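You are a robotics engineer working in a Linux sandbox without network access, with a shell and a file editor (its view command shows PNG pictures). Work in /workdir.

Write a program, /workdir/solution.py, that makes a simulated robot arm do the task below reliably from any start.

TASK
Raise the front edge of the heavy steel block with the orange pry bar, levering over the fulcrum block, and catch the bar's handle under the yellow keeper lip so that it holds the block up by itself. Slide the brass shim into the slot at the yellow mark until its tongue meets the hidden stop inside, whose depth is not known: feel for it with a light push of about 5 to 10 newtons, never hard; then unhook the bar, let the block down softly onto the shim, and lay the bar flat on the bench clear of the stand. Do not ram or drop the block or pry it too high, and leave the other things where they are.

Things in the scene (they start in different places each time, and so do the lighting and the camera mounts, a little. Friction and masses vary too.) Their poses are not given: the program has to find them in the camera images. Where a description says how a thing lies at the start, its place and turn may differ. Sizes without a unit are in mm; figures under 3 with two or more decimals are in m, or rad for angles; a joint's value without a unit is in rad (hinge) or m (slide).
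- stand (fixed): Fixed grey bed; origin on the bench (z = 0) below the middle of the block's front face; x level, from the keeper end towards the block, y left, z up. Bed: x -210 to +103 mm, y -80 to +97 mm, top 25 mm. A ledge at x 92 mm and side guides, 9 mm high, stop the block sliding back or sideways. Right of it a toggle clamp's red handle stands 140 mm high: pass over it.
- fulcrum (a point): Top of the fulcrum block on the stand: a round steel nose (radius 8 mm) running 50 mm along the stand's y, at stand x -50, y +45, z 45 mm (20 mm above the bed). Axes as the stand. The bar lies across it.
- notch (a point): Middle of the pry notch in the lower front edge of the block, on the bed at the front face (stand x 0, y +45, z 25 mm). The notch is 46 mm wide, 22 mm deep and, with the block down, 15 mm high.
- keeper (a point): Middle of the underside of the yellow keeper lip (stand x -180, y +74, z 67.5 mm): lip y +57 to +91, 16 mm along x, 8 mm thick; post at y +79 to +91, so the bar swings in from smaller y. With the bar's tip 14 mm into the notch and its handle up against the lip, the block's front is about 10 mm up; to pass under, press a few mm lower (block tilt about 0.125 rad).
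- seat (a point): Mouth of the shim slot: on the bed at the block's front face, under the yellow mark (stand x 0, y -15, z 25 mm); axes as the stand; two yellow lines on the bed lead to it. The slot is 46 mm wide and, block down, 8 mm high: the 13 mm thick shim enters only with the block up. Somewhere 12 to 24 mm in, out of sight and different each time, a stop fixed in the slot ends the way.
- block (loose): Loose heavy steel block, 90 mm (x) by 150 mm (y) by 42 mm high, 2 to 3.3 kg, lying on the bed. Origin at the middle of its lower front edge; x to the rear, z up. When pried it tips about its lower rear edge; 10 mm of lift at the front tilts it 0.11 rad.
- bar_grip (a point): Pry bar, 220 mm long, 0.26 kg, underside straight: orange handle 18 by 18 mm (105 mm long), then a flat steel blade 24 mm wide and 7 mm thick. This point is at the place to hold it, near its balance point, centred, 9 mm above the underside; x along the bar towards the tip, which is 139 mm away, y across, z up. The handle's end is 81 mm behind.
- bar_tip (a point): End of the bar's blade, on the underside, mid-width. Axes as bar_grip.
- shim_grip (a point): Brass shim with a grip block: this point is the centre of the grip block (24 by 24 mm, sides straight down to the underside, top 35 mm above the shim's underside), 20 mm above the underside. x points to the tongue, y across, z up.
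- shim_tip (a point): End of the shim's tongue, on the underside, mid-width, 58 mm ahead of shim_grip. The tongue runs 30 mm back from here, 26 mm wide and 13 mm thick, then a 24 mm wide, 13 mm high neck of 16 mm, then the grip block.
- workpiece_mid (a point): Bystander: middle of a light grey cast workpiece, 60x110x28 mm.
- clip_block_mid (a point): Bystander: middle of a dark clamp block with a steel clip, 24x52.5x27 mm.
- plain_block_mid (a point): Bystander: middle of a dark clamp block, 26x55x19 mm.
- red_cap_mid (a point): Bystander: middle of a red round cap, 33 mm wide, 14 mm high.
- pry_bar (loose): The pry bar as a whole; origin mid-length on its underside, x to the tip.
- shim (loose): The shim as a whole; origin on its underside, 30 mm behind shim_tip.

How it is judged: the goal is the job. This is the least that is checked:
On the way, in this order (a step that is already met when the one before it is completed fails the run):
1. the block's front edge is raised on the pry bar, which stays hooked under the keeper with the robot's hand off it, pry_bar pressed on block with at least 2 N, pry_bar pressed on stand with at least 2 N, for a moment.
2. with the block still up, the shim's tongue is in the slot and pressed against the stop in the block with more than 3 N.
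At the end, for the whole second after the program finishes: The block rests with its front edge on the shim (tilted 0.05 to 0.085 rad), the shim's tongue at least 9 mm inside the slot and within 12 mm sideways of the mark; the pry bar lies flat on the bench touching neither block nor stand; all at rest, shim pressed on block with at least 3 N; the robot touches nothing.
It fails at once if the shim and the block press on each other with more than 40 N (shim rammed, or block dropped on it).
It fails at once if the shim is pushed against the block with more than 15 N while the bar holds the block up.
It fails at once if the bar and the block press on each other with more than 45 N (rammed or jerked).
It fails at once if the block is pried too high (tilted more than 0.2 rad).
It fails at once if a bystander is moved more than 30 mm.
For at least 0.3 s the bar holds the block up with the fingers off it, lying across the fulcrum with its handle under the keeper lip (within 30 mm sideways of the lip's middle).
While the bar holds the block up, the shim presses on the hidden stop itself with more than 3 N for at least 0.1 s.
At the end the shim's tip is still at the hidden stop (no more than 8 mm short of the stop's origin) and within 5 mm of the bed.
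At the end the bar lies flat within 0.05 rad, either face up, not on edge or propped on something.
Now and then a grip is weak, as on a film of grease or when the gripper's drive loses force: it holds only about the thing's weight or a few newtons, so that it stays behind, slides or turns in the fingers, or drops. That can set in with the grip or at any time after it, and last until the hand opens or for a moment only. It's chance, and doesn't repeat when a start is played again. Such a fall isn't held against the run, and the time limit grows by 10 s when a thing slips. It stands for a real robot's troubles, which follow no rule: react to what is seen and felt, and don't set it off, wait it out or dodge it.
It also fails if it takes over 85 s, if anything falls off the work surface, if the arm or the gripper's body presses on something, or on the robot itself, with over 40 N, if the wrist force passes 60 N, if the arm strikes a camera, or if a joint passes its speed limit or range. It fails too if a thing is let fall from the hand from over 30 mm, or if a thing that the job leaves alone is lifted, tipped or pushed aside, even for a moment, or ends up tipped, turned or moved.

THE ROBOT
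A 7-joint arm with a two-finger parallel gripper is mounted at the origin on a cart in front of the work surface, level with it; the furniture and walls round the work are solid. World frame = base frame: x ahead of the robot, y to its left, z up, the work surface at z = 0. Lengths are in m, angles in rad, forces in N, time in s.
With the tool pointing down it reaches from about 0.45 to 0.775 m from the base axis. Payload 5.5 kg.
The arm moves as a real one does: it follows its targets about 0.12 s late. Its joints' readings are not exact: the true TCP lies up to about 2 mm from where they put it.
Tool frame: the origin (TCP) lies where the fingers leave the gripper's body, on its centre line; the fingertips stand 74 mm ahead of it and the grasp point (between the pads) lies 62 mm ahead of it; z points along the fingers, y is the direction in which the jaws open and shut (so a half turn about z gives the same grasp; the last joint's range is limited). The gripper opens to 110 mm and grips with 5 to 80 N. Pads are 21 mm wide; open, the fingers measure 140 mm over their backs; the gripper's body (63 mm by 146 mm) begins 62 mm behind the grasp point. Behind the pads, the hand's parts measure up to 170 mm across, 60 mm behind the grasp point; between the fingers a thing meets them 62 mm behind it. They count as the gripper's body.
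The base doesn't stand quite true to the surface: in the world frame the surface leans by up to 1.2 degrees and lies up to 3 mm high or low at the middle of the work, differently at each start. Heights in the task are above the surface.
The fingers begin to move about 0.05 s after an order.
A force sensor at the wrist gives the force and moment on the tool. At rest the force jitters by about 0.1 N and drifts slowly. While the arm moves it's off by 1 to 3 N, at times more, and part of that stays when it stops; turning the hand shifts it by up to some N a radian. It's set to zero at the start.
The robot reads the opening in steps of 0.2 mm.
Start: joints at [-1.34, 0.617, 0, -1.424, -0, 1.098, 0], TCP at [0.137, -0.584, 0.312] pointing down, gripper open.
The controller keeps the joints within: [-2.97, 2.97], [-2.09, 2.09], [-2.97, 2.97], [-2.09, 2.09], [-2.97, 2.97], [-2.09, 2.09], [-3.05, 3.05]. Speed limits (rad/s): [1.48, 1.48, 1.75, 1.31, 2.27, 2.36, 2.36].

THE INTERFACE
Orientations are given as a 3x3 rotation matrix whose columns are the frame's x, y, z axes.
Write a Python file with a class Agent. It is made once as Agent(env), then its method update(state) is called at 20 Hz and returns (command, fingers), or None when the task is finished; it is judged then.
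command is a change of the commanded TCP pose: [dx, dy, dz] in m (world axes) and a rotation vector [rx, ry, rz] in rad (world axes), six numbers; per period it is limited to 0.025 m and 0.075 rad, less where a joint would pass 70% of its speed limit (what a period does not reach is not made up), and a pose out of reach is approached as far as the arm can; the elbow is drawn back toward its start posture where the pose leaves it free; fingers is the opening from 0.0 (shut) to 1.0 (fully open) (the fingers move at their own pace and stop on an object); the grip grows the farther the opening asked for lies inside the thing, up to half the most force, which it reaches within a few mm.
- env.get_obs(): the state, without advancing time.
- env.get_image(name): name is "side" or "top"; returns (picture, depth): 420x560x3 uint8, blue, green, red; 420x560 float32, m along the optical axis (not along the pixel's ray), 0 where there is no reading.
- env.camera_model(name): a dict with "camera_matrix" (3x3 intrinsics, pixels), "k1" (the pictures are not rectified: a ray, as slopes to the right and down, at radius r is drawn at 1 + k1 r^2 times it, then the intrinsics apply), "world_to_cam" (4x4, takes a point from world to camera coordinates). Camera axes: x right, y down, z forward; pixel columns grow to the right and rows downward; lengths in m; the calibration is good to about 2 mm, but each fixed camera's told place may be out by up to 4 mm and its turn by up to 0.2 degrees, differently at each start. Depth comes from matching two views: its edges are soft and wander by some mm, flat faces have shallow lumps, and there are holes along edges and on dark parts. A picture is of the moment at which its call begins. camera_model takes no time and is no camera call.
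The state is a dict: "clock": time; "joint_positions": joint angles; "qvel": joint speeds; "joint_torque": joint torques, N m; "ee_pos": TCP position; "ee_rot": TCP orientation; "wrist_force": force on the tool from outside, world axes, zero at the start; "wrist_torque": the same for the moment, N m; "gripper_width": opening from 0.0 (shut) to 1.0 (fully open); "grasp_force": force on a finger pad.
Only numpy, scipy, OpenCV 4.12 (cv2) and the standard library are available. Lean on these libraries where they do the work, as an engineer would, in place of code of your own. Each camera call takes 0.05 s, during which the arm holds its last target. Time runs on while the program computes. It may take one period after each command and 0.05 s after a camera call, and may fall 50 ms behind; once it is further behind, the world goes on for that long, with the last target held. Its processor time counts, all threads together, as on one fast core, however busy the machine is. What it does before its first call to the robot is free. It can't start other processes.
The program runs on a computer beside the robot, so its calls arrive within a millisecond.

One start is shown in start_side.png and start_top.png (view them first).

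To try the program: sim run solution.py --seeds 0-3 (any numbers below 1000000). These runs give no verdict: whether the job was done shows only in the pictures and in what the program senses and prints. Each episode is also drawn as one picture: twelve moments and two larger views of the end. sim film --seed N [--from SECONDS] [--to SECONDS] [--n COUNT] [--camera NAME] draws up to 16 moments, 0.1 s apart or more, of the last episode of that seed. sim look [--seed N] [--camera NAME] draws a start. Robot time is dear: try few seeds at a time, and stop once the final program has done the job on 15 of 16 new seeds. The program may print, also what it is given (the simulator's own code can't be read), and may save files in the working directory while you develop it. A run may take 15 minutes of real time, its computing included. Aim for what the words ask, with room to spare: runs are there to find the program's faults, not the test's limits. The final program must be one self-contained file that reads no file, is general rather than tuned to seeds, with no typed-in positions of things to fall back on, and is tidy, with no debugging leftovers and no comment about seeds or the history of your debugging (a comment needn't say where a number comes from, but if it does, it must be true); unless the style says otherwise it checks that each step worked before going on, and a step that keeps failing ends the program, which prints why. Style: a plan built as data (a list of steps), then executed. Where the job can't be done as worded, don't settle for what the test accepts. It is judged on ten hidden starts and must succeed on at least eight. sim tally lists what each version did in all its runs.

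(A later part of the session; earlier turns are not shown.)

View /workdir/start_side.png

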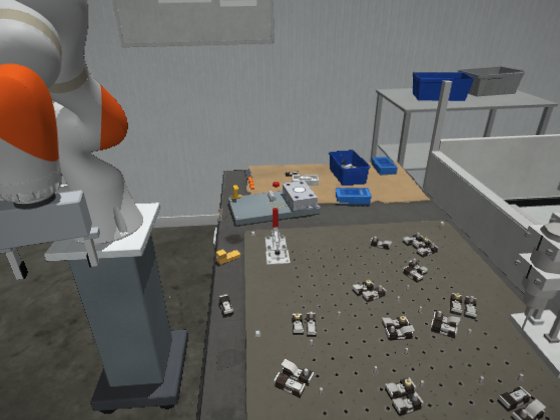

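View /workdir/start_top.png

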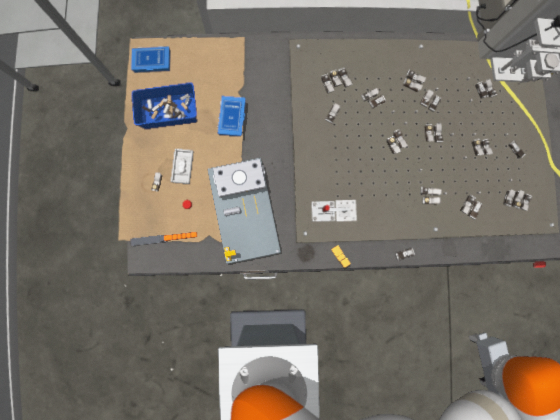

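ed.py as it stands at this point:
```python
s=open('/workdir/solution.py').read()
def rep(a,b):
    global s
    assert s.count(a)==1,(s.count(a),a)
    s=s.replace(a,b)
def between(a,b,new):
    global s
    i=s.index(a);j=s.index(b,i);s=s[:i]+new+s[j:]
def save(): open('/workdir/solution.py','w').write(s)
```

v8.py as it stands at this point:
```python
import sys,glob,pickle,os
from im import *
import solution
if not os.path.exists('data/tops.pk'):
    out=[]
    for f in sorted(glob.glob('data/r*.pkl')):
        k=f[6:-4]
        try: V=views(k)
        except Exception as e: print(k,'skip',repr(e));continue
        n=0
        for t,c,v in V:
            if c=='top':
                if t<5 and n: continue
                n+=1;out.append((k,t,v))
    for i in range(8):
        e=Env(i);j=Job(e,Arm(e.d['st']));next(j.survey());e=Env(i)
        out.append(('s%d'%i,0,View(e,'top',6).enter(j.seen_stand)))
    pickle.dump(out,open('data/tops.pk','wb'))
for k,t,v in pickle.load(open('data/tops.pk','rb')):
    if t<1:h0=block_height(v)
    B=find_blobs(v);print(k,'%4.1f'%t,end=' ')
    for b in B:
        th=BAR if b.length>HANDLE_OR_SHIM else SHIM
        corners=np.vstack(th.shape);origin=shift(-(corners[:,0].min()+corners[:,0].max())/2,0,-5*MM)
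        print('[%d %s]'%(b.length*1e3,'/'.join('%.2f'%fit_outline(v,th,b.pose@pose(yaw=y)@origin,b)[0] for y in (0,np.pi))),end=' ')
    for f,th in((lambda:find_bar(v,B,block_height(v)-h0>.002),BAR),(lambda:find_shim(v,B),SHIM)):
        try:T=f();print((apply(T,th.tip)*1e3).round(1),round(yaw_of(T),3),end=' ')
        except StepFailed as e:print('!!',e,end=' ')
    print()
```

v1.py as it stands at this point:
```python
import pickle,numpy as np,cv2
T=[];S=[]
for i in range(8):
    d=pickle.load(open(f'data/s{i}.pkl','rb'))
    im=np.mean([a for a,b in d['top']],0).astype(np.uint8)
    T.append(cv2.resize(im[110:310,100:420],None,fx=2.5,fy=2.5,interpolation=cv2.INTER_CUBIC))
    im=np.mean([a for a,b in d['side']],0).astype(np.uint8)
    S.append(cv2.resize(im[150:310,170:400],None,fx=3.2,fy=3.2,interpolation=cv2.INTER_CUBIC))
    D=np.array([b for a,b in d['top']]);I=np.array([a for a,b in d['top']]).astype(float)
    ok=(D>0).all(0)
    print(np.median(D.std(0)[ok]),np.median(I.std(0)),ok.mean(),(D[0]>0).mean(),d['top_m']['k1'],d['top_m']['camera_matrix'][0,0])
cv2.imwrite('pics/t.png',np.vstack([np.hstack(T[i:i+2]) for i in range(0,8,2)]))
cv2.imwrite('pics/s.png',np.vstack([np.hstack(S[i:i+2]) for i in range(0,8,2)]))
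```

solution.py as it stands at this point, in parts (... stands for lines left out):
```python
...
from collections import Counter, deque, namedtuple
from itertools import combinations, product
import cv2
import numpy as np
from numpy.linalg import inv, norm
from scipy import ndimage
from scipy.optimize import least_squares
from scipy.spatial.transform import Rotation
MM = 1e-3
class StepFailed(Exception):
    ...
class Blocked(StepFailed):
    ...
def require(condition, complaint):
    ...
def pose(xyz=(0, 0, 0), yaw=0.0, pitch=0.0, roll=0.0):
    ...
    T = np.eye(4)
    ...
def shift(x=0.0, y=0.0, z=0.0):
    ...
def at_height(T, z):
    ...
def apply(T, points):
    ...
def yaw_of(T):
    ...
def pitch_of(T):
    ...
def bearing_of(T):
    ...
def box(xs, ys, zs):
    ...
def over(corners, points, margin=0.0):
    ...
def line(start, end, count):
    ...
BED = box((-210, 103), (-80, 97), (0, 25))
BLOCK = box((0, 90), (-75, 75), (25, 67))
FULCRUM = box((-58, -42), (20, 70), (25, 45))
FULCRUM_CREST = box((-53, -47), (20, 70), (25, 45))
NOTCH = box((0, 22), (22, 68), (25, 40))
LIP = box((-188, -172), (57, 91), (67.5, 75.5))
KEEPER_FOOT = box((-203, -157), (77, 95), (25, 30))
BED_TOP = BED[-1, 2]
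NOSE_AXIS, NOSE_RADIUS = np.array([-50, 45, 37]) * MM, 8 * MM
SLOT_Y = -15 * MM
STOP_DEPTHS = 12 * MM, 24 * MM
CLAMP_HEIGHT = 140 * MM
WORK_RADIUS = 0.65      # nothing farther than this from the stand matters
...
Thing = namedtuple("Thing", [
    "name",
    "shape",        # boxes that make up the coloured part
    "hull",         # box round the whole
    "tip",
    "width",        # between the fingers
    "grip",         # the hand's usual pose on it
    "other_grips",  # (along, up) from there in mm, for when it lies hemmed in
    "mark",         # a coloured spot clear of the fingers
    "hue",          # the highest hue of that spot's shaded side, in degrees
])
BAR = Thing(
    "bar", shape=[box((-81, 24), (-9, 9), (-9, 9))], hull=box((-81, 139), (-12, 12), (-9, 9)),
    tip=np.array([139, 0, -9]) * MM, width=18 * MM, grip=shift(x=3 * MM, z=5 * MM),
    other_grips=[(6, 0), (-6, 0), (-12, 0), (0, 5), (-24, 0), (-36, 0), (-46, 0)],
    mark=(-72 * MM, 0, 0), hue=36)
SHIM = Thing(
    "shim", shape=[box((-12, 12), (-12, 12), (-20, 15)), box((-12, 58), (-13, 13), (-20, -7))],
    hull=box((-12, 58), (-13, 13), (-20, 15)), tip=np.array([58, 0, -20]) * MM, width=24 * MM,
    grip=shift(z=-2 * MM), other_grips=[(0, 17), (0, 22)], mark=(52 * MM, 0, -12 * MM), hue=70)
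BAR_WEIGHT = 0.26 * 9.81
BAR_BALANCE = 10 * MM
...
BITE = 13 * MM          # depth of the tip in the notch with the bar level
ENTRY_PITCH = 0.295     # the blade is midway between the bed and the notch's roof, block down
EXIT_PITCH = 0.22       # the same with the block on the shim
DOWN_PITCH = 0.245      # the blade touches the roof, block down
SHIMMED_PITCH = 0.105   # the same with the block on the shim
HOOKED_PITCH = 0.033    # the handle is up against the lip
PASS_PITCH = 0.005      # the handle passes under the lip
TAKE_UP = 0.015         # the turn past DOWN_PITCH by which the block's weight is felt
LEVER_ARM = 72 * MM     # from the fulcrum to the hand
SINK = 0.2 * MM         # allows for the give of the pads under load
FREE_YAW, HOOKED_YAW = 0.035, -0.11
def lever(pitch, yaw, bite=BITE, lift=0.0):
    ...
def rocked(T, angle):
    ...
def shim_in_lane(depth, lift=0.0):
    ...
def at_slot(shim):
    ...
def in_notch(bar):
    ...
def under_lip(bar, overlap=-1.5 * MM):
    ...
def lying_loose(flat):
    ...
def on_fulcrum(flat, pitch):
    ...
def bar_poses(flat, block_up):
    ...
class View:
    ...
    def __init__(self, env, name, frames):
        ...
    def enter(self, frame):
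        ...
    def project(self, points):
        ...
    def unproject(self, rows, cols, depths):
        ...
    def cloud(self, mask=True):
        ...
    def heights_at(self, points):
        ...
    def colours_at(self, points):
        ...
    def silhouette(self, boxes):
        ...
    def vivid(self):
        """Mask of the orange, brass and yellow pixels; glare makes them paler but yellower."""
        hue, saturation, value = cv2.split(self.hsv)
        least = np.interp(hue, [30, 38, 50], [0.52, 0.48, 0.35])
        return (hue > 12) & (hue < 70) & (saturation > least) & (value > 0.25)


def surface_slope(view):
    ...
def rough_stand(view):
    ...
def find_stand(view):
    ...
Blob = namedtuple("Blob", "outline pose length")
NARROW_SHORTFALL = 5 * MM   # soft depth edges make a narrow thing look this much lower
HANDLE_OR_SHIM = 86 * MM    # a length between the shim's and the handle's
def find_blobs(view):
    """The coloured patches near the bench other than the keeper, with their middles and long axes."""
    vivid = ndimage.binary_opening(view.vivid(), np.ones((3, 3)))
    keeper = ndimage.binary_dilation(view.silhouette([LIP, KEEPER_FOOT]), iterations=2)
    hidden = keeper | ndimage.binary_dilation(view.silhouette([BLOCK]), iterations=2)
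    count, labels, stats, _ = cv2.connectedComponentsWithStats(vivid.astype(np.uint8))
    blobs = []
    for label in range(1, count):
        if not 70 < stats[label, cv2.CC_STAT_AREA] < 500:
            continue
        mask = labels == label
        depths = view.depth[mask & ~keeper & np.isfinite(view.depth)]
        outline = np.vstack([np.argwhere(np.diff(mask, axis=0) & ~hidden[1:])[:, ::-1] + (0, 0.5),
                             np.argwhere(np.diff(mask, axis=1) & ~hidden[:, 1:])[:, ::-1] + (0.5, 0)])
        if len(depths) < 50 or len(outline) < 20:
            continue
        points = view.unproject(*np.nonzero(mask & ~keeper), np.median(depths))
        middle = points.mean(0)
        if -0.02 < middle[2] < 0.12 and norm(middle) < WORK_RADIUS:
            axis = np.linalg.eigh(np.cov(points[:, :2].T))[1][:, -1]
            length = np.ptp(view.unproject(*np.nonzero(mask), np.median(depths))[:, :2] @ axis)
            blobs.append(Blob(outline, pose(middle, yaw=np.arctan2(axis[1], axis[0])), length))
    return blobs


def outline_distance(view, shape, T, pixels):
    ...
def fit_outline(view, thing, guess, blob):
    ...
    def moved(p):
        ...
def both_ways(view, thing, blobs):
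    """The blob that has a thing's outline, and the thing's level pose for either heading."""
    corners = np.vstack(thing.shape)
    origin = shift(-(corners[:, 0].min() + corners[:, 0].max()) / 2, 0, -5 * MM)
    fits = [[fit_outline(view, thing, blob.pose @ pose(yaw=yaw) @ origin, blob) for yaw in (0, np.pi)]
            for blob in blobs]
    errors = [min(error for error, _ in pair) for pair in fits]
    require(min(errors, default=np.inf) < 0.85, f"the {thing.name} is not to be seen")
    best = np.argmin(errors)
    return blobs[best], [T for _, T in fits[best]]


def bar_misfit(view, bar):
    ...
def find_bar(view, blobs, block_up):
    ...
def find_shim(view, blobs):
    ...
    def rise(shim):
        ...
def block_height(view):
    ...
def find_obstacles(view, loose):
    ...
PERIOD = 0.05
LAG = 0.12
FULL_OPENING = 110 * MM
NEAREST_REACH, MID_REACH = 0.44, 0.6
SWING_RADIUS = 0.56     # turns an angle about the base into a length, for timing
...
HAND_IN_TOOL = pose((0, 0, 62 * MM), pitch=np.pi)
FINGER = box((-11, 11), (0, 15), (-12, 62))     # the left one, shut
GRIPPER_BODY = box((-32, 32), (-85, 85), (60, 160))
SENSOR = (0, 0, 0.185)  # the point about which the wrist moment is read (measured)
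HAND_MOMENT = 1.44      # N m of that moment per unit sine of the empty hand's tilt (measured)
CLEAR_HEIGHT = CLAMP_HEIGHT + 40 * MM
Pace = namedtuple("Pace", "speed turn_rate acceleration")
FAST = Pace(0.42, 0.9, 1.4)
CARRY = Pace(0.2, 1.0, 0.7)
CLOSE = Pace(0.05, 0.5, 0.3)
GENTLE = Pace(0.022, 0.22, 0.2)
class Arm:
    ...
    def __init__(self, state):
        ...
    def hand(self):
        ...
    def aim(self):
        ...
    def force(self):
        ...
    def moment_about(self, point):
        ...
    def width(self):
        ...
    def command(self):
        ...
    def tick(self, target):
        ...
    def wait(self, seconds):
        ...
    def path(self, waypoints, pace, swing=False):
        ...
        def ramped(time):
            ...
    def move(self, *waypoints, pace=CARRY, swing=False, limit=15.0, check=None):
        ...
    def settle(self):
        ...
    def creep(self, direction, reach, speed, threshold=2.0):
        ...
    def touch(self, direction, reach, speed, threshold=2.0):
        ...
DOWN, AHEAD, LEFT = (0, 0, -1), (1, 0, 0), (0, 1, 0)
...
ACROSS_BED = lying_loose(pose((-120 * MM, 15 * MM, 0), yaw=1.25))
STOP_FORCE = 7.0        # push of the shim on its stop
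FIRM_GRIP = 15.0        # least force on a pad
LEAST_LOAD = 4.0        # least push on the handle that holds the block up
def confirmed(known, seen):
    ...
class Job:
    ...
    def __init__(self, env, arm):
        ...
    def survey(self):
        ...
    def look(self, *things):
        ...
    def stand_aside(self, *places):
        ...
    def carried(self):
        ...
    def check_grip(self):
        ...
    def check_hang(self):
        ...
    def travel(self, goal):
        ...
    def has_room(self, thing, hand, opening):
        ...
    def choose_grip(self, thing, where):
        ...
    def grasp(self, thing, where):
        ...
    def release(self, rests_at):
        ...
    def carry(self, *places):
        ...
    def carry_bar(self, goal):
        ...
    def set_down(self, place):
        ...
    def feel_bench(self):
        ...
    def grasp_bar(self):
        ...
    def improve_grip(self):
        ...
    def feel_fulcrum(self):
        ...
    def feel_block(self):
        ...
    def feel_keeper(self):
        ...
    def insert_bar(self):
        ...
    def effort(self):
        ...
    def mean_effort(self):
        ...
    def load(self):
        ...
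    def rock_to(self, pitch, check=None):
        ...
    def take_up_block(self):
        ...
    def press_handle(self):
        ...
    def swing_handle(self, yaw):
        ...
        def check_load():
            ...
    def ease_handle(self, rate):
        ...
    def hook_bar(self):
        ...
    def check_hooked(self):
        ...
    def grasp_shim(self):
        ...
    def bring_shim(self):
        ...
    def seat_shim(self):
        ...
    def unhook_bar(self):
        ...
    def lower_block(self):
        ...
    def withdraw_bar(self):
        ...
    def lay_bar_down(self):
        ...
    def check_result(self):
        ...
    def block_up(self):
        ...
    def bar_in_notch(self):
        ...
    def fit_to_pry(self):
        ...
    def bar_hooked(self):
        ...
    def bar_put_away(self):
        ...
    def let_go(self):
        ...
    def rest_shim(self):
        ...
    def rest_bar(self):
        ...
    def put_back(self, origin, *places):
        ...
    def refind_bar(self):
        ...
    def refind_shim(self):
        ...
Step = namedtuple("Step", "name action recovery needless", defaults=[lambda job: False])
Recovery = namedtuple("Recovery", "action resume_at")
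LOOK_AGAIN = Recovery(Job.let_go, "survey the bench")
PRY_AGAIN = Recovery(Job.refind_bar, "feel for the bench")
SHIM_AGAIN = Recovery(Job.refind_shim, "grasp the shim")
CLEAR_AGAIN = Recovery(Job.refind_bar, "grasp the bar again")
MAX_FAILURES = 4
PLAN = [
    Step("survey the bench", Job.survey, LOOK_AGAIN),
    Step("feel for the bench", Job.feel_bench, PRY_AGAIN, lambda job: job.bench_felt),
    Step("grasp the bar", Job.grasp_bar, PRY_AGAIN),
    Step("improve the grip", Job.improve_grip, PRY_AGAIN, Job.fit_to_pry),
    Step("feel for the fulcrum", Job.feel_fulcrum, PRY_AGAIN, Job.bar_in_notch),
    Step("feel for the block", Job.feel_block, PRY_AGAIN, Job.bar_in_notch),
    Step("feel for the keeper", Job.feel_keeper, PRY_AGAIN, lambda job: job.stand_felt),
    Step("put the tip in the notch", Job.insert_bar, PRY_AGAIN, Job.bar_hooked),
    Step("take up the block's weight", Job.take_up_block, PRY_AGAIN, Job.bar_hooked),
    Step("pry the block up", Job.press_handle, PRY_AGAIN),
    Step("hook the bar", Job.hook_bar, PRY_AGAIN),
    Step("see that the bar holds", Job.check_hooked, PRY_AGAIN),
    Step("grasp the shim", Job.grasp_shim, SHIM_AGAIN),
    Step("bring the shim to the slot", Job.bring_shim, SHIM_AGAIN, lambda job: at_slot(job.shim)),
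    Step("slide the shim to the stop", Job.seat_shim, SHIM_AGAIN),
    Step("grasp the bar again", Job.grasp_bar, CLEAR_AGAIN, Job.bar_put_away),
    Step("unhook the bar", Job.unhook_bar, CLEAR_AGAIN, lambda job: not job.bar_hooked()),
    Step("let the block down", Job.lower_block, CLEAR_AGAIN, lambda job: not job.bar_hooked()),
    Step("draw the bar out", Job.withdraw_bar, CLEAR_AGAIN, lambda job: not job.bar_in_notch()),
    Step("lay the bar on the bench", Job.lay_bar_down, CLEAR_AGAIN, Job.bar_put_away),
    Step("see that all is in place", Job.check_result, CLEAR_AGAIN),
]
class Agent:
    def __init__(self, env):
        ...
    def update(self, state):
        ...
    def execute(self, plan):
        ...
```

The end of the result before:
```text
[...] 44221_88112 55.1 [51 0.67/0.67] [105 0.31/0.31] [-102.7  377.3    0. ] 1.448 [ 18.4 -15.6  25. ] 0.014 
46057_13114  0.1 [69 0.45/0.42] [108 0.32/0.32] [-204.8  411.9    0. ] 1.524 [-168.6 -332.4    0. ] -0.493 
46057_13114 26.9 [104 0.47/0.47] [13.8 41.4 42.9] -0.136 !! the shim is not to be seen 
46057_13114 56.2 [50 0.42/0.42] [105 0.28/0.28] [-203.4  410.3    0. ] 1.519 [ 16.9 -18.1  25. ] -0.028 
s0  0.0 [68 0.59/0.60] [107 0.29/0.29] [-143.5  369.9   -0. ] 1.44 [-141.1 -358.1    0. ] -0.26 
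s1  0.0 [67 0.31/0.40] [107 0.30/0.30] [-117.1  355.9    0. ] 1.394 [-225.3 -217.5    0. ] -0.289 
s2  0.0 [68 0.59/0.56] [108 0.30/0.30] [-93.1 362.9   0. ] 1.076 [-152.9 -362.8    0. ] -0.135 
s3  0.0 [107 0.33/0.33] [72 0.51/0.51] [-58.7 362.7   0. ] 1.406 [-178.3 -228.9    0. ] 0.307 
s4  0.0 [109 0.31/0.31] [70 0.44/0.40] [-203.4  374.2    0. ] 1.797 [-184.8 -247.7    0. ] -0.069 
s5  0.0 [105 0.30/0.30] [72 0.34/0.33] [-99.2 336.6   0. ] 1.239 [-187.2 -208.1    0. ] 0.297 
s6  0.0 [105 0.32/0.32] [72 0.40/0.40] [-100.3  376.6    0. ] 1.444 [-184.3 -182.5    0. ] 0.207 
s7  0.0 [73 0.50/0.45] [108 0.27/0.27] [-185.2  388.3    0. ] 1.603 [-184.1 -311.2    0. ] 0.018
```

```bash
cd /workdir && cat > v9.py <<'E'
import pickle,sys
from solution import *
T=[]
want=[('04467',56.0),('07814',47.5),('18344',58.3),('10991',.1),('31152',.1),('04022',57.8),('14007_88209',55.1),('04849',76.0)]
for k,t,v in pickle.load(open('data/tops.pk','rb')):
    if not any(k.startswith(a) and abs(t-b)<.15 for a,b in want):continue
    b=[b for b in find_blobs(v) if b.length<HANDLE_OR_SHIM][0]
    c=b.outline.mean(0).astype(int);f=9;h=22
    im=cv2.resize(v.image[c[1]-h:c[1]+h,c[0]-h:c[0]+h],None,fx=f,fy=f,interpolation=cv2.INTER_NEAREST).astype(np.uint8)
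    P=lambda p:tuple(np.rint((p-c+h+.5)*f).astype(int).tolist())
    for p in b.outline:cv2.circle(im,P(p),2,(255,0,0),-1)
    corners=np.vstack(SHIM.shape);origin=shift(-(corners[:,0].min()+corners[:,0].max())/2,0,-5*MM)
    try:S=find_shim(v,find_blobs(v));col=(0,200,0)
    except StepFailed:S=fit_outline(v,SHIM,b.pose@origin,b)[1];col=(0,0,255)
    for s in SHIM.shape:
        cv2.polylines(im,[cv2.convexHull(np.array([P(p) for p in v.project(apply(S,s))]))],True,col,1)
    cv2.putText(im,k[:5],(5,20),0,.6,(0,0,0),2);T.append(im)
cv2.imwrite('pics/t.png',np.vstack([np.hstack(T[i:i+4]) for i in (0,4)]))
E
python3 v9.py
```

View /workdir/pics/t.png

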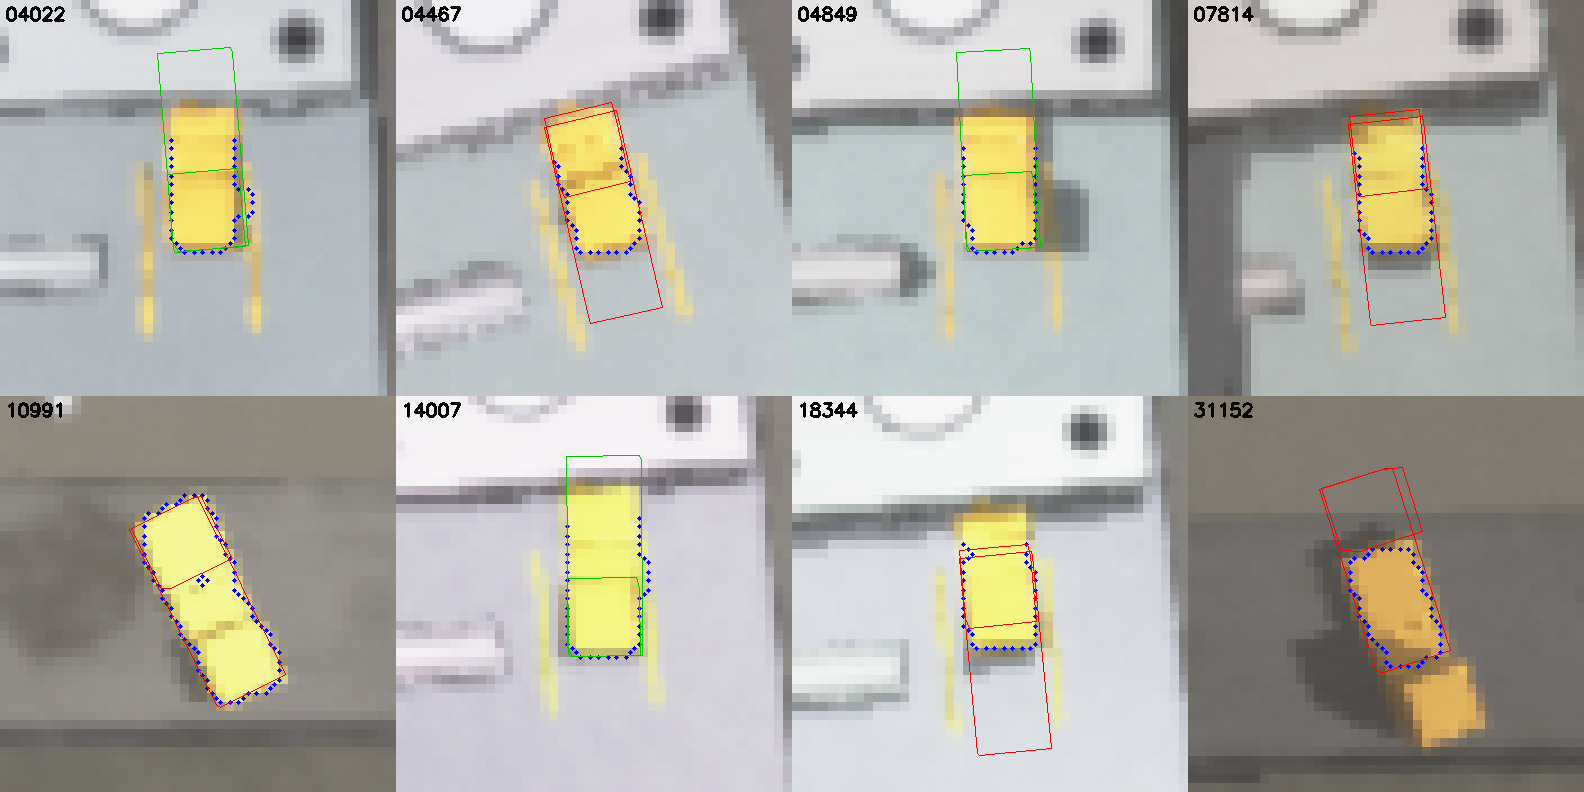

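```bash
cd /workdir && mkdir -p looks && time sim look --seed 500 --camera top; ls -t | head -5
```

```text
picture: /workdir/pics/look_3.png
pics
looks
v9.py
data
v8.py

real	0m1.896s
user	0m0.026s
sys	0m0.007s
```

```bash
cd /workdir && for s in $(seq 500 539); do p=$(sim look --seed $s --camera top | awk '{print $2}'); mv $p looks/t$s.png; done; python3 -c "
import cv2;print(cv2.imread('looks/t500.png').shape)"; ls looks | wc -l
```

```text
(420, 560, 3)
40
```

```bash
cd /workdir && cat > c1.py <<'E'
import pickle,glob
from solution import *
ims=[cv2.imread(f).astype(np.float32) for f in sorted(glob.glob('looks/t*.png'))]
seen=set()
for k,t,v in pickle.load(open('data/tops.pk','rb')):
    if t<1 and k[:5] not in seen and k[0]!='s': seen.add(k[:5]);ims.append(v.image)
H=np.zeros((100,90))
for im in ims:
    hsv=cv2.cvtColor(im/255,cv2.COLOR_BGR2HSV)[100:330,70:490]
    g=im[100:330,70:490]
    flat=(cv2.dilate(g,np.ones((3,3)))-cv2.erode(g,np.ones((3,3)))).max(2)<22
    m=flat&(hsv[...,2]>.25)&(hsv[...,0]<90)
    H+=np.histogram2d(hsv[...,1][m],hsv[...,0][m],[100,90],[[0,1],[0,90]])[0]
o=cv2.applyColorMap((np.log1p(H)/np.log1p(2000)*255).clip(0,255).astype(np.uint8),cv2.COLORMAP_INFERNO)
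o=cv2.resize(o,None,fx=10,fy=8,interpolation=0)
for h in range(0,90,10):cv2.line(o,(h*10,0),(h*10,800),(90,90,90));cv2.putText(o,str(h),(h*10,790),0,.5,(255,255,255))
for s in range(0,100,10):cv2.line(o,(0,s*8),(900,s*8),(90,90,90));cv2.putText(o,str(s),(860,s*8+14),0,.5,(255,255,255))
hs=np.arange(12,70);cv2.polylines(o,[np.c_[hs*10,np.interp(hs,[30,38,50],[.52,.48,.35])*800].astype(np.int32)],False,(0,255,0))
cv2.imwrite('pics/t.png',o)
E
python3 c1.py
```

View /workdir/pics/t.png

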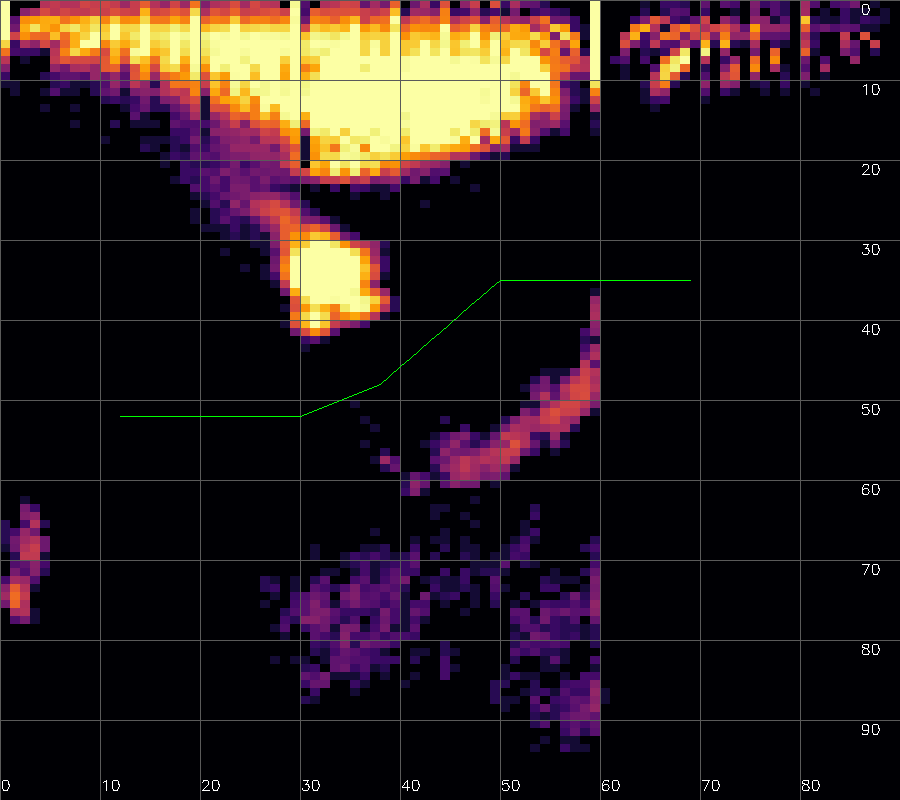

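```bash
cd /workdir && cat > e.py <<'E'
from ed import *
rep("least = np.interp(hue, [30, 38, 50], [0.52, 0.48, 0.35])","least = np.interp(hue, [28, 35, 58], [0.52, 0.46, 0.28])")
rep("""    vivid = ndimage.binary_opening(view.vivid(), np.ones((3, 3)))
""","""    # Opening takes out the painted lines; closing bridges the shadow beside the shim's grip block.
    square = np.ones((3, 3))
    vivid = ndimage.binary_opening(ndimage.binary_fill_holes(view.vivid()), square)
    vivid = ndimage.binary_closing(vivid, square, iterations=2)
""")
rep("""    corners = np.vstack(thing.shape)
    origin = shift(-(corners[:, 0].min() + corners[:, 0].max()) / 2, 0, -5 * MM)
    fits = [[fit_outline(view, thing, blob.pose @ pose(yaw=yaw) @ origin, blob) for yaw in (0, np.pi)]
            for blob in blobs]
""","""    def fit_from_rear(blob, yaw):
        origin = shift(-blob.length / 2 - thing.hull[0, 0], 0, -5 * MM)
        return fit_outline(view, thing, blob.pose @ pose(yaw=yaw) @ origin, blob)

    fits = [[fit_from_rear(blob, yaw) for yaw in (0, np.pi)] for blob in blobs]
""")
save()
E
python3 e.py; sed -i 's/corners=np.vstack(th.shape);origin=.*/origin=shift(-b.length\/2-th.hull[0,0],0,-5*MM)/' v8.py; python3 v8.py | awk '!s[$1 $3 $4 $5 $6]++'
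cat > c2.py <<'E'
import glob
from solution import *
T=[]
for f in sorted(glob.glob('looks/t*.png')):
    v=View.__new__(View);v.image=cv2.imread(f).astype(np.float32);v.hsv=cv2.cvtColor(v.image/255,cv2.COLOR_BGR2HSV)
    sq=np.ones((3,3));m=ndimage.binary_closing(ndimage.binary_opening(ndimage.binary_fill_holes(v.vivid()),sq),sq,iterations=2)
    C=cv2.findContours(m.astype(np.uint8),cv2.RETR_LIST,cv2.CHAIN_APPROX_NONE)[0]
    print(f,[(int(cv2.contourArea(c)),*sorted(np.round(cv2.minAreaRect(c)[1]).astype(int).tolist()),round(cv2.contourArea(c)/max(1,cv2.contourArea(cv2.convexHull(c))),2)) for c in sorted(C,key=lambda c:c[0,0,0])])
E
python3 c2.py
```

```text
04022_13063  0.1 [106 0.29/0.29] [69 0.49/0.42] [-153.5  385.     0. ] 1.748 [-161.1 -352.5    0. ] -0.478 
04022_13063 26.8 [104 0.35/0.35] [12.8 41.2 42.9] -0.125 !! the shim is not to be seen 
04022_13063 57.8 [47 1.30/0.60] [105 0.29/0.29] [-152.4  385.4    0. ] 1.732 [-83.  -18.1  25. ] 3.138 
04442_88643  0.1 [107 0.28/0.28] [70 0.36/0.32] [-200.7  370.7    0. ] 1.866 [-201.5 -310.9    0. ] -0.13 
04442_88643 28.4 [101 0.56/0.56] [12.7 39.8 42.9] -0.141 !! the shim is not to be seen 
04442_88643 51.3 [47 1.38/0.65] [108 0.51/0.51] [20.4 42.9 37.6] 0.021 [-83.3 -14.4  25. ] 3.107 
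04442_88643 59.8 [47 1.38/0.62] [104 0.52/0.52] [-11.7  40.8  50. ] -0.001 [-78.9 -14.2  25. ] 3.103 
04442_88643 71.5 [47 0.59/0.62] [107 0.29/0.29] [-198.7  371.4    0. ] 1.852 [ 22.7 -17.   25. ] -0.019 
04467_13040  0.1 [71 0.34/0.32] [108 0.27/0.27] [-44.  389.2   0. ] 1.001 [-224.5 -200.4    0. ] -0.236 
04467_13040 26.1 [106 0.41/0.41] [15.  43.5 42.8] -0.117 !! the shim is not to be seen 
04467_13040 56.0 [49 1.29/0.46] [107 0.27/0.27] [-42.7 389.3   0. ] 0.995 [ 25.2 -17.7  25. ] -0.03 
04467_13040 58.9 [49 1.30/0.46] [107 0.27/0.27] [-42.7 389.3   0. ] 0.995 [ 25.2 -17.7  25. ] -0.03 
04467_13040 60.6 [49 1.29/0.46] [106 0.27/0.27] [-42.7 389.3   0. ] 0.995 [ 25.2 -17.7  25. ] -0.03 
04849_87582  0.1 [68 0.39/0.35] [108 0.30/0.30] [-93.1 362.8   0. ] 1.076 [-153.  -364.4    0. ] -0.165 
04849_87582 27.4 [103 0.38/0.38] [30 1.15/1.21] [13.5 41.5 42.9] -0.132 !! the shim is not to be seen 
04849_87582 35.1 [103 0.39/0.39] [68 0.46/0.53] [13.5 41.5 42.9] -0.132 [-152.3 -364.     0. ] -0.111 
04849_87582 43.6 [103 0.38/0.38] [69 0.40/0.33] [13.5 41.5 42.9] -0.132 [-151.9 -363.9   -0. ] -0.056 
04849_87582 76.0 [47 1.23/0.27] [108 0.29/0.29] [-90.4 361.5   0. ] 1.063 [ 23.9 -17.1  25. ] -0.016 
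04849_87582 77.6 [44 1.24/0.27] [108 0.29/0.29] [-90.2 361.4   0. ] 1.061 [-77.1 -14.5  25. ] 3.109 
04849_87582 78.8 [47 1.25/0.32] [108 0.28/0.28] [-90.4 361.5   0. ] 1.063 [ 23.9 -16.6  25. ] -0.005 
04849_87582 80.4 [44 1.25/0.31] [108 0.29/0.29] [-90.7 361.7   0. ] 1.065 [ 23.9 -16.6  25. ] -0.005 
04849_87582 81.6 [47 1.29/0.32] [108 0.28/0.28] [-90.5 361.6   0. ] 1.064 [ 24.3 -16.2  25. ] 0.004 
07814_13040  0.1 [69 0.32/0.32] [108 0.23/0.23] [-192.   351.7    0. ] 1.456 [-201.3 -191.    -0. ] -0.545 
07814_13040 26.8 [104 0.55/0.55] [13.9 40.1 42.9] -0.139 !! the shim is not to be seen 
07814_13040 47.5 [46 1.27/0.36] [104 0.55/0.55] [13.9 40.1 42.9] -0.139 [ 25.7 -19.3  25. ] -0.027 
07814_13040 48.5 [45 1.28/0.38] [104 0.55/0.55] [13.9 40.1 42.9] -0.139 [ 25.7 -20.1  25. ] -0.041 
10991_13040  0.1 [106 0.46/0.46] [72 0.39/0.37] [-197.   375.1    0. ] 1.981 [-166.1 -226.4    0. ] 0.415 
12488_88210  0.1 [72 0.38/0.32] [107 0.28/0.28] [-99.2 406.2   0. ] 1.018 [-226.2 -176.5    0. ] 0.072 
12488_88210 18.4 [107 0.38/0.38] [72 0.37/0.33] [-11.7  43.2  50.4] 0.236 [-226.2 -176.5   -0. ] 0.075 
12488_88210 38.1 [107 0.51/0.51] [13.8 43.  42.9] -0.127 !! the shim is not to be seen 
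12488_88210 57.7 [50 1.26/0.46] [107 0.52/0.52] [14.  42.5 42.9] -0.131 [ 22.5 -18.4  25. ] -0.03 
12494_13095  0.1 [73 0.43/0.38] [106 0.27/0.27] [-150.5  370.7    0. ] 1.565 [-155.3 -292.5    0. ] 0.139 
12494_13095 26.2 [107 0.55/0.55] [13.4 39.7 42.9] -0.151 !! the shim is not to be seen 
12494_13095 55.4 [54 1.33/0.58] [106 0.30/0.30] [-148.8  370.9    0. ] 1.558 [ 16.  -13.8  25. ] 0.047 
13242_88112  0.1 [109 0.31/0.31] [70 0.44/0.42] [-203.3  374.2    0. ] 1.797 [-184.7 -247.3    0. ] -0.065 
13242_88112 27.1 [105 0.55/0.55] [14.8 42.8 42.9] -0.119 !! the shim is not to be seen 
13242_88112 35.6 [65 0.35/0.27] [105 0.56/0.56] [14.8 42.1 42.9] -0.125 [-39.6 -17.8  25. ] -0.038 
13242_88112 64.5 [50 1.32/0.58] [109 0.30/0.30] [-198.7  375.     0. ] 1.778 [ 21.7 -18.7  25. ] -0.031 
13532_87534  0.1 [107 0.30/0.30] [74 0.47/0.43] [-58.7 362.7   0. ] 1.407 [-177.8 -228.6    0. ] 0.313 
13532_87534 34.5 [105 0.39/0.39] [11.5 44.3 29.7] 0.037 !! the shim is not to be seen 
13532_87534 42.1 [105 0.40/0.40] [11.  42.1 29.8] 0.021 !! the shim is not to be seen 
14007_88112  0.1 [105 0.30/0.30] [72 0.33/0.32] [-99.2 336.6   0. ] 1.239 [-187.2 -208.     0. ] 0.296 
14007_88112 26.4 [102 0.46/0.46] [13.3 40.8 42.9] -0.124 !! the shim is not to be seen 
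14007_88209  0.1 [105 0.30/0.30] [72 0.33/0.32] [-99.2 336.6   0. ] 1.239 [-187.2 -208.     0. ] 0.296 
14007_88209 26.9 [103 0.46/0.46] [13.3 40.8 42.9] -0.124 !! the shim is not to be seen 
14007_88209 55.1 [57 0.36/0.36] [106 0.29/0.29] [-102.8  339.9    0. ] 1.237 [ 11.8 -23.1  25. ] -0.086 
15229_88210  0.1 [105 0.27/0.27] [74 0.55/0.49] [-30.1 362.2   0. ] 1.356 [-238.2 -352.6    0. ] -0.085 
15229_88210 27.7 [107 0.48/0.48] [46 1.21/1.19] [13.8 39.8 42.9] -0.139 !! the shim is not to be seen 
15229_88210 56.6 [57 1.20/0.62] [108 0.31/0.31] [-28.8 363.1   0. ] 1.351 [ 16.5 -13.5  25. ] 0.108 
18344_13040  0.1 [104 0.26/0.26] [74 0.39/0.32] [-100.5  366.6    0. ] 1.459 [-191.6 -252.6    0. ] 0.449 
18344_13040 27.0 [106 0.57/0.57] [14.  41.6 42.9] -0.127 !! the shim is not to be seen 
18344_13040 58.3 [49 1.22/0.33] [104 0.19/0.19] [-102.9  367.1    0. ] 1.472 [-83. -17.  25.] -3.138 
18344_13040 59.9 [49 1.22/0.34] [104 0.19/0.19] [-102.9  367.1    0. ] 1.472 [ 23.1 -18.8  25. ] -0.041 
25436_12839  0.1 [107 0.28/0.28] [72 0.43/0.41] [-136.1  375.5    0. ] 1.46 [-134.  -320.4    0. ] 0.312 
25436_12839 28.6 [105 0.50/0.50] [54 1.10/1.18] [13.3 40.3 42.9] -0.137 !! the shim is not to be seen 
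25436_12839 36.1 [105 0.50/0.50] [70 0.35/0.35] [13.3 40.3 42.9] -0.137 [-123.3 -104.1    0. ] -0.141 
25436_12839 62.6 [103 0.33/0.33] [-102.9  271.9    0.3] 1.401 !! the shim is not to be seen 
25436_12839 71.8 [49 1.19/0.21] [107 0.27/0.27] [-139.6  375.5    0. ] 1.466 [ 17.5 -15.6  25. ] 0.017 
25436_88452  0.1 [107 0.28/0.28] [72 0.42/0.41] [-136.2  375.5    0. ] 1.46 [-134.  -320.3    0. ] 0.313 
25436_88452 26.5 [113 0.49/0.49] [21.  42.  27.3] -0.005 !! the shim is not to be seen 
25436_88452 37.8 [103 0.27/0.27] [11.6 42.7 29.6] 0.03 !! the shim is not to be seen 
25436_88452 49.2 [105 0.56/0.57] [54 1.10/1.18] [13.8 43.2 42.9] -0.115 !! the shim is not to be seen 
25436_88452 66.2 [52 1.19/0.22] [105 0.56/0.57] [13.8 43.2 42.9] -0.115 [ 17.5 -15.6  25. ] 0.017 
25436_88614  0.1 [107 0.28/0.28] [72 0.43/0.41] [-136.1  375.5    0. ] 1.46 [-134.  -320.4    0. ] 0.312 
25436_88614 28.6 [105 0.50/0.50] [54 1.10/1.18] [13.3 40.3 42.9] -0.137 !! the shim is not to be seen 
25436_88614 36.1 [105 0.50/0.50] [70 0.35/0.35] [13.3 40.3 42.9] -0.137 [-123.3 -104.1    0. ] -0.141 
26766_88382  0.1 [105 0.29/0.29] [72 0.35/0.31] [-170.9  394.4    0. ] 1.607 [-194. -204.    0.] 0.412 
26766_88382 14.0 [103 0.42/0.42] [-91.8 219.4   0.6] 1.238 !! the shim is not to be seen 
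26766_88382 36.6 [104 0.42/0.42] [12.6 38.2 42.9] -0.149 !! the shim is not to be seen 
26766_88382 45.5 [66 0.63/0.58] [104 0.40/0.40] [12.5 37.8 42.9] -0.151 [-47.6 -20.8  25. ] -0.068 
26766_88382 73.8 [52 1.18/0.43] [105 0.28/0.28] [-171.3  394.4    0. ] 1.599 [ 16.9 -15.3  25. ] 0.016 
31152_13101  0.1 [108 0.34/0.34] [72 0.83/0.85] [-78.3 363.4   0. ] 1.356 [-196.9 -326.2    0. ] 0.22 
36399_88112  0.1 [73 0.44/0.37] [108 0.27/0.27] [-185.3  388.3    0. ] 1.604 [-183.9 -311.4   -0. ] 0.008 
36399_88112 26.7 [104 0.53/0.53] [45 1.23/1.17] [12.6 45.  42.9] -0.112 !! the shim is not to be seen 
36399_88112 27.8 [104 0.53/0.53] [36 1.18/1.22] [12.6 45.  42.9] -0.112 !! the shim is not to be seen 
36399_88209  0.1 [73 0.44/0.37] [108 0.27/0.27] [-185.3  388.3    0. ] 1.604 [-183.9 -311.4   -0. ] 0.008 
36399_88209 27.2 [104 0.53/0.53] [45 1.20/1.17] [12.6 45.  42.9] -0.112 !! the shim is not to be seen 
36399_88209 56.7 [54 1.24/0.38] [108 0.28/0.28] [-184.7  388.2   -0. ] 1.603 [ 16.6 -17.2  25. ] -0.029 
43699_12797  0.1 [71 0.41/0.37] [105 0.29/0.29] [-148.3  379.9    0. ] 1.403 [-164.  -348.2    0. ] -0.065 
43699_12797 13.5 [99 0.67/0.67] [-54.6 175.6  25. ] 1.364 !! the shim is not to be seen 
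43699_12797 37.3 [100 0.43/0.44] [ 9.4 43.9 30.2] 0.037 !! the shim is not to be seen 
43699_12797 50.6 [103 0.56/0.56] [13.9 37.5 42.9] -0.146 !! the shim is not to be seen 
43699_88598  0.1 [71 0.41/0.37] [105 0.29/0.29] [-148.3  379.9    0. ] 1.403 [-164.  -348.2    0. ] -0.065 
43699_88598 13.5 [101 0.65/0.65] [-64.1 174.7  25. ] 1.415 !! the shim is not to be seen 
43699_88598 15.6 [100 0.66/0.66] [-64.1 174.7  25. ] 1.415 !! the shim is not to be seen 
44221_88112  0.1 [105 0.31/0.31] [72 0.37/0.38] [-100.4  376.6    0. ] 1.444 [-184.5 -182.1    0. ] 0.221 
44221_88112 26.5 [106 0.59/0.59] [13.6 42.4 42.9] -0.12 !! the shim is not to be seen 
44221_88112 55.1 [51 1.30/0.56] [105 0.29/0.29] [-102.8  377.3    0. ] 1.449 [ 17.8 -19.3  25. ] -0.059 
46057_13114  0.1 [69 0.43/0.40] [108 0.32/0.32] [-205.1  411.9    0. ] 1.525 [-168.6 -332.4    0. ] -0.492 
46057_13114 26.9 [104 0.47/0.47] [13.8 41.4 42.9] -0.136 !! the shim is not to be seen 
46057_13114 56.2 [50 1.13/0.09] [105 0.26/0.26] [-202.5  410.4    0. ] 1.514 [ 16.8 -16.6  25. ] -0.012 
s0  0.0 [69 0.52/0.38] [107 0.29/0.29] [-143.5  369.9    0. ] 1.44 [-140.8 -358.8   -0. ] -0.298 
s1  0.0 [68 0.26/0.30] [107 0.30/0.30] [-117.1  355.9   -0. ] 1.394 [-225.2 -217.     0. ] -0.265 
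s2  0.0 [68 0.41/0.42] [108 0.30/0.30] [-93.1 362.9  -0. ] 1.076 [-153.  -364.3   -0. ] -0.161 
s3  0.0 [107 0.30/0.30] [74 0.47/0.43] [-58.8 362.7   0. ] 1.407 [-177.8 -228.6    0. ] 0.314 
s4  0.0 [109 0.31/0.31] [70 0.44/0.41] [-203.4  374.2    0. ] 1.797 [-184.7 -247.2    0. ] -0.064 
s5  0.0 [105 0.30/0.30] [72 0.33/0.32] [-99.2 336.6   0. ] 1.239 [-187.2 -208.1    0. ] 0.296 
s6  0.0 [105 0.31/0.31] [72 0.36/0.36] [-100.4  376.6    0. ] 1.444 [-184.3 -182.3    0. ] 0.21 
s7  0.0 [73 0.44/0.37] [108 0.27/0.27] [-185.2  388.3    0. ] 1.603 [-183.9 -311.4    0. ] 0.007 
looks/t500.png [(142, 5, 33, 0.87), (79, 10, 13, 0.79), (1909, 36, 69, 0.98), (155, 8, 22, 0.88), (0, 0, 2, 0.0), (56, 4, 25, 0.7), (10, 3, 6, 0.83), (292, 10, 101, 0.4), (2766, 56, 58, 0.99)]
looks/t501.png [(158, 6, 33, 0.87), (81, 10, 13, 0.79), (1908, 36, 69, 0.99), (152, 8, 22, 0.93), (39, 3, 25, 0.56), (238, 9, 87, 0.41), (2522, 50, 59, 0.99)]
looks/t502.png [(144, 5, 32, 0.88), (82, 11, 13, 0.77), (1791, 35, 68, 0.98), (157, 9, 23, 0.89), (6, 2, 3, 1.0), (49, 4, 23, 0.69), (282, 10, 98, 0.38), (2809, 55, 58, 0.99)]
looks/t503.png [(139, 5, 32, 0.85), (89, 11, 13, 0.81), (1998, 39, 73, 0.98), (156, 9, 22, 0.9), (0, 0, 2, 0.0), (55, 4, 24, 0.73), (4, 2, 2, 1.0), (283, 10, 98, 0.39), (2567, 52, 57, 0.99)]
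looks/t504.png [(147, 6, 33, 0.85), (66, 9, 10, 0.87), (1574, 30, 69, 0.98), (160, 9, 22, 0.9), (8, 2, 4, 1.0), (49, 3, 24, 0.7), (327, 10, 111, 0.4), (2868, 57, 59, 0.99)]
looks/t505.png [(159, 6, 34, 0.87), (90, 11, 12, 0.86), (2041, 39, 71, 0.98), (167, 9, 24, 0.88), (53, 4, 24, 0.7), (4, 2, 2, 1.0), (333, 10, 106, 0.41), (3010, 59, 61, 0.99)]
looks/t506.png [(157, 6, 33, 0.9), (65, 9, 10, 0.86), (1485, 28, 70, 0.99), (159, 9, 22, 0.89), (4, 2, 2, 1.0), (85, 5, 38, 0.58), (10, 3, 4, 0.95), (2558, 46, 63, 0.99), (320, 10, 110, 0.4)]
looks/t507.png [(139, 5, 33, 0.84), (81, 11, 13, 0.76), (1856, 35, 70, 0.98), (160, 8, 22, 0.92), (36, 3, 22, 0.55), (293, 10, 99, 0.4), (2886, 57, 58, 0.99)]
looks/t508.png [(152, 6, 33, 0.86), (84, 11, 13, 0.77), (1730, 33, 70, 0.98), (162, 9, 23, 0.87), (79, 5, 35, 0.56), (4, 2, 2, 1.0), (235, 7, 80, 0.53), (2467, 52, 53, 0.99)]
looks/t509.png [(161, 6, 34, 0.87), (85, 10, 13, 0.83), (1725, 33, 69, 0.98), (166, 8, 22, 0.96), (56, 3, 25, 0.72), (4, 2, 2, 1.0), (310, 10, 102, 0.4), (2809, 51, 62, 0.99)]
looks/t510.png [(146, 6, 33, 0.85), (82, 11, 13, 0.78), (1324, 26, 68, 0.99), (148, 8, 22, 0.86), (6, 2, 3, 1.0), (41, 3, 24, 0.6), (253, 8, 87, 0.45), (2286, 47, 54, 0.99)]
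looks/t511.png [(148, 6, 32, 0.86), (69, 10, 10, 0.86), (1419, 28, 68, 0.99), (168, 9, 23, 0.89), (10, 2, 5, 1.0), (51, 3, 23, 0.73), (4, 2, 2, 1.0), (305, 10, 101, 0.4), (2540, 49, 58, 0.99)]
looks/t512.png [(146, 6, 33, 0.86), (50, 6, 10, 0.93), (1927, 37, 71, 0.98), (166, 9, 23, 0.91), (4, 2, 2, 1.0), (46, 3, 22, 0.68), (6, 2, 3, 1.0), (299, 10, 102, 0.39), (2528, 52, 57, 0.99)]
looks/t513.png [(149, 6, 32, 0.87), (82, 11, 12, 0.8), (1877, 37, 70, 0.98), (144, 8, 22, 0.88), (6, 2, 3, 1.0), (37, 3, 22, 0.57), (222, 6, 75, 0.57), (2607, 52, 56, 0.99)]
looks/t514.png [(143, 5, 33, 0.87), (63, 9, 10, 0.86), (1303, 25, 70, 0.99), (153, 8, 22, 0.88), (16, 4, 8, 0.8), (51, 3, 25, 0.67), (4, 2, 2, 1.0), (294, 10, 104, 0.39), (2442, 50, 55, 0.99)]
looks/t515.png [(163, 5, 33, 1.0), (70, 10, 11, 0.81), (1535, 30, 68, 0.98), (159, 8, 23, 0.9), (0, 0, 2, 0.0), (49, 3, 24, 0.71), (222, 6, 76, 0.55), (2284, 47, 53, 0.99)]
looks/t516.png [(174, 6, 33, 0.88), (70, 9, 11, 0.86), (1644, 31, 70, 0.98), (162, 9, 23, 0.89), (9, 3, 5, 0.78), (49, 4, 23, 0.67), (303, 10, 103, 0.41), (2731, 54, 58, 0.99)]
looks/t517.png [(161, 6, 33, 0.86), (91, 11, 13, 0.82), (1822, 34, 70, 0.99), (164, 9, 23, 0.89), (43, 3, 25, 0.62), (4, 2, 2, 1.0), (287, 10, 99, 0.4), (2676, 53, 59, 0.99)]
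looks/t518.png [(151, 6, 32, 0.86), (86, 11, 13, 0.82), (1451, 28, 69, 0.99), (171, 9, 23, 0.91), (93, 5, 38, 0.54), (4, 2, 2, 1.0), (270, 9, 93, 0.42), (2381, 51, 51, 0.99)]
looks/t519.png [(160, 6, 34, 0.85), (79, 11, 13, 0.77), (874, 19, 63, 0.92), (148, 8, 21, 0.95), (6, 2, 3, 1.0), (4, 2, 2, 1.0), (20, 3, 10, 0.8), (6, 2, 3, 1.0), (272, 10, 99, 0.38), (2386, 48, 56, 0.99)]
looks/t520.png [(155, 5, 34, 0.88), (87, 11, 13, 0.8), (1223, 24, 71, 0.98), (171, 9, 24, 0.9), (8, 2, 4, 1.0), (54, 4, 25, 0.67), (9, 3, 4, 0.9), (210, 6, 72, 0.61), (1903, 42, 50, 0.99)]
looks/t521.png [(145, 5, 32, 0.86), (83, 11, 13, 0.77), (1608, 31, 69, 0.98), (157, 8, 23, 0.89), (57, 3, 26, 0.72), (4, 2, 2, 1.0), (296, 10, 104, 0.39), (2794, 56, 57, 0.99)]
looks/t522.png [(136, 5, 32, 0.92), (52, 6, 10, 0.94), (1457, 28, 70, 0.98), (161, 8, 22, 0.92), (10, 3, 5, 0.84), (51, 3, 25, 0.69), (4, 2, 2, 1.0), (320, 10, 109, 0.4), (2797, 56, 57, 0.99)]
looks/t523.png [(157, 6, 33, 0.86), (80, 10, 13, 0.8), (1678, 33, 68, 0.98), (151, 9, 22, 0.9), (6, 2, 3, 1.0), (45, 3, 22, 0.68), (228, 7, 82, 0.47), (2536, 52, 55, 0.99)]
looks/t524.png [(154, 6, 33, 0.86), (63, 9, 10, 0.84), (2005, 40, 72, 0.98), (164, 9, 23, 0.89), (15, 3, 7, 0.86), (55, 4, 24, 0.67), (4, 2, 2, 1.0), (2980, 55, 63, 0.99), (288, 10, 102, 0.39)]
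looks/t525.png [(142, 5, 32, 0.86), (81, 10, 13, 0.79), (1468, 28, 69, 0.98), (160, 9, 22, 0.9), (12, 3, 7, 0.83), (56, 4, 25, 0.68), (321, 10, 106, 0.41), (2802, 55, 56, 0.99)]
looks/t526.png [(141, 5, 33, 0.85), (1857, 37, 68, 0.98), (60, 9, 10, 0.82), (155, 8, 23, 0.88), (0, 0, 2, 0.0), (50, 4, 23, 0.69), (210, 5, 68, 0.68), (2570, 51, 57, 0.99)]
looks/t527.png [(163, 6, 33, 0.86), (85, 10, 13, 0.83), (1678, 33, 69, 0.98), (162, 9, 22, 0.91), (21, 4, 10, 0.7), (54, 4, 24, 0.72), (12, 3, 5, 0.92), (2639, 49, 59, 0.99), (304, 10, 100, 0.4)]
looks/t528.png [(157, 6, 33, 0.88), (50, 6, 10, 0.93), (1882, 36, 70, 0.98), (150, 9, 22, 0.89), (4, 2, 2, 1.0), (53, 4, 24, 0.7), (276, 10, 97, 0.39), (2819, 55, 58, 0.99)]
looks/t529.png [(145, 6, 33, 0.84), (84, 10, 13, 0.8), (1921, 38, 68, 0.99), (157, 8, 21, 0.92), (11, 2, 7, 0.79), (4, 2, 2, 1.0), (300, 10, 100, 0.4), (2858, 57, 59, 0.99)]
looks/t530.png [(146, 6, 33, 0.86), (84, 11, 13, 0.81), (1941, 38, 70, 0.98), (153, 8, 22, 0.93), (6, 3, 3, 0.86), (49, 4, 23, 0.69), (2664, 52, 57, 0.99), (208, 5, 69, 0.65)]
looks/t531.png [(147, 6, 33, 0.85), (69, 9, 11, 0.87), (2092, 42, 70, 0.98), (157, 9, 22, 0.9), (10, 3, 6, 0.83), (47, 3, 24, 0.65), (4, 2, 2, 1.0), (2916, 58, 63, 0.98), (310, 10, 106, 0.4)]
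looks/t532.png [(137, 5, 32, 0.87), (62, 9, 10, 0.89), (1740, 33, 69, 0.98), (152, 9, 22, 0.89), (8, 2, 4, 1.0), (62, 4, 26, 0.72), (4, 2, 2, 1.0), (303, 10, 101, 0.41), (2632, 54, 57, 0.99)]
looks/t533.png [(149, 6, 33, 0.86), (62, 9, 10, 0.84), (1264, 26, 67, 0.98), (153, 8, 22, 0.91), (0, 0, 2, 0.0), (19, 3, 8, 0.9), (44, 3, 22, 0.68), (2254, 42, 59, 0.99), (241, 8, 84, 0.47)]
looks/t534.png [(151, 6, 33, 0.88), (68, 9, 10, 0.88), (1530, 29, 70, 0.98), (155, 8, 22, 0.91), (11, 3, 5, 0.88), (39, 3, 23, 0.6), (228, 6, 75, 0.59), (2103, 42, 57, 0.99)]
looks/t535.png [(154, 6, 33, 0.85), (62, 9, 10, 0.84), (1790, 34, 71, 0.98), (160, 9, 22, 0.9), (12, 3, 6, 0.83), (51, 4, 23, 0.68), (13, 3, 5, 0.96), (317, 10, 111, 0.39), (2814, 56, 58, 0.99)]
looks/t536.png [(159, 6, 33, 0.86), (64, 9, 11, 0.82), (1323, 26, 68, 0.99), (158, 8, 22, 0.92), (13, 3, 6, 0.87), (55, 4, 25, 0.71), (4, 2, 2, 1.0), (322, 10, 107, 0.41), (2727, 52, 59, 0.99)]
looks/t537.png [(151, 6, 33, 0.85), (85, 10, 13, 0.83), (1475, 28, 71, 0.98), (168, 9, 23, 0.91), (10, 2, 5, 1.0), (55, 4, 25, 0.71), (4, 2, 2, 1.0), (306, 10, 104, 0.39), (2498, 50, 58, 0.99)]
looks/t538.png [(165, 6, 34, 0.87), (86, 10, 13, 0.82), (1811, 34, 70, 0.98), (162, 9, 23, 0.9), (50, 4, 25, 0.65), (326, 10, 104, 0.41), (2815, 55, 59, 0.99)]
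looks/t539.png [(148, 5, 32, 0.88), (52, 6, 11, 0.91), (1666, 32, 70, 0.98), (156, 9, 23, 0.88), (4, 2, 2, 1.0), (18, 3, 8, 0.88), (58, 4, 25, 0.67), (2439, 45, 59, 0.99), (239, 8, 87, 0.42)]
```

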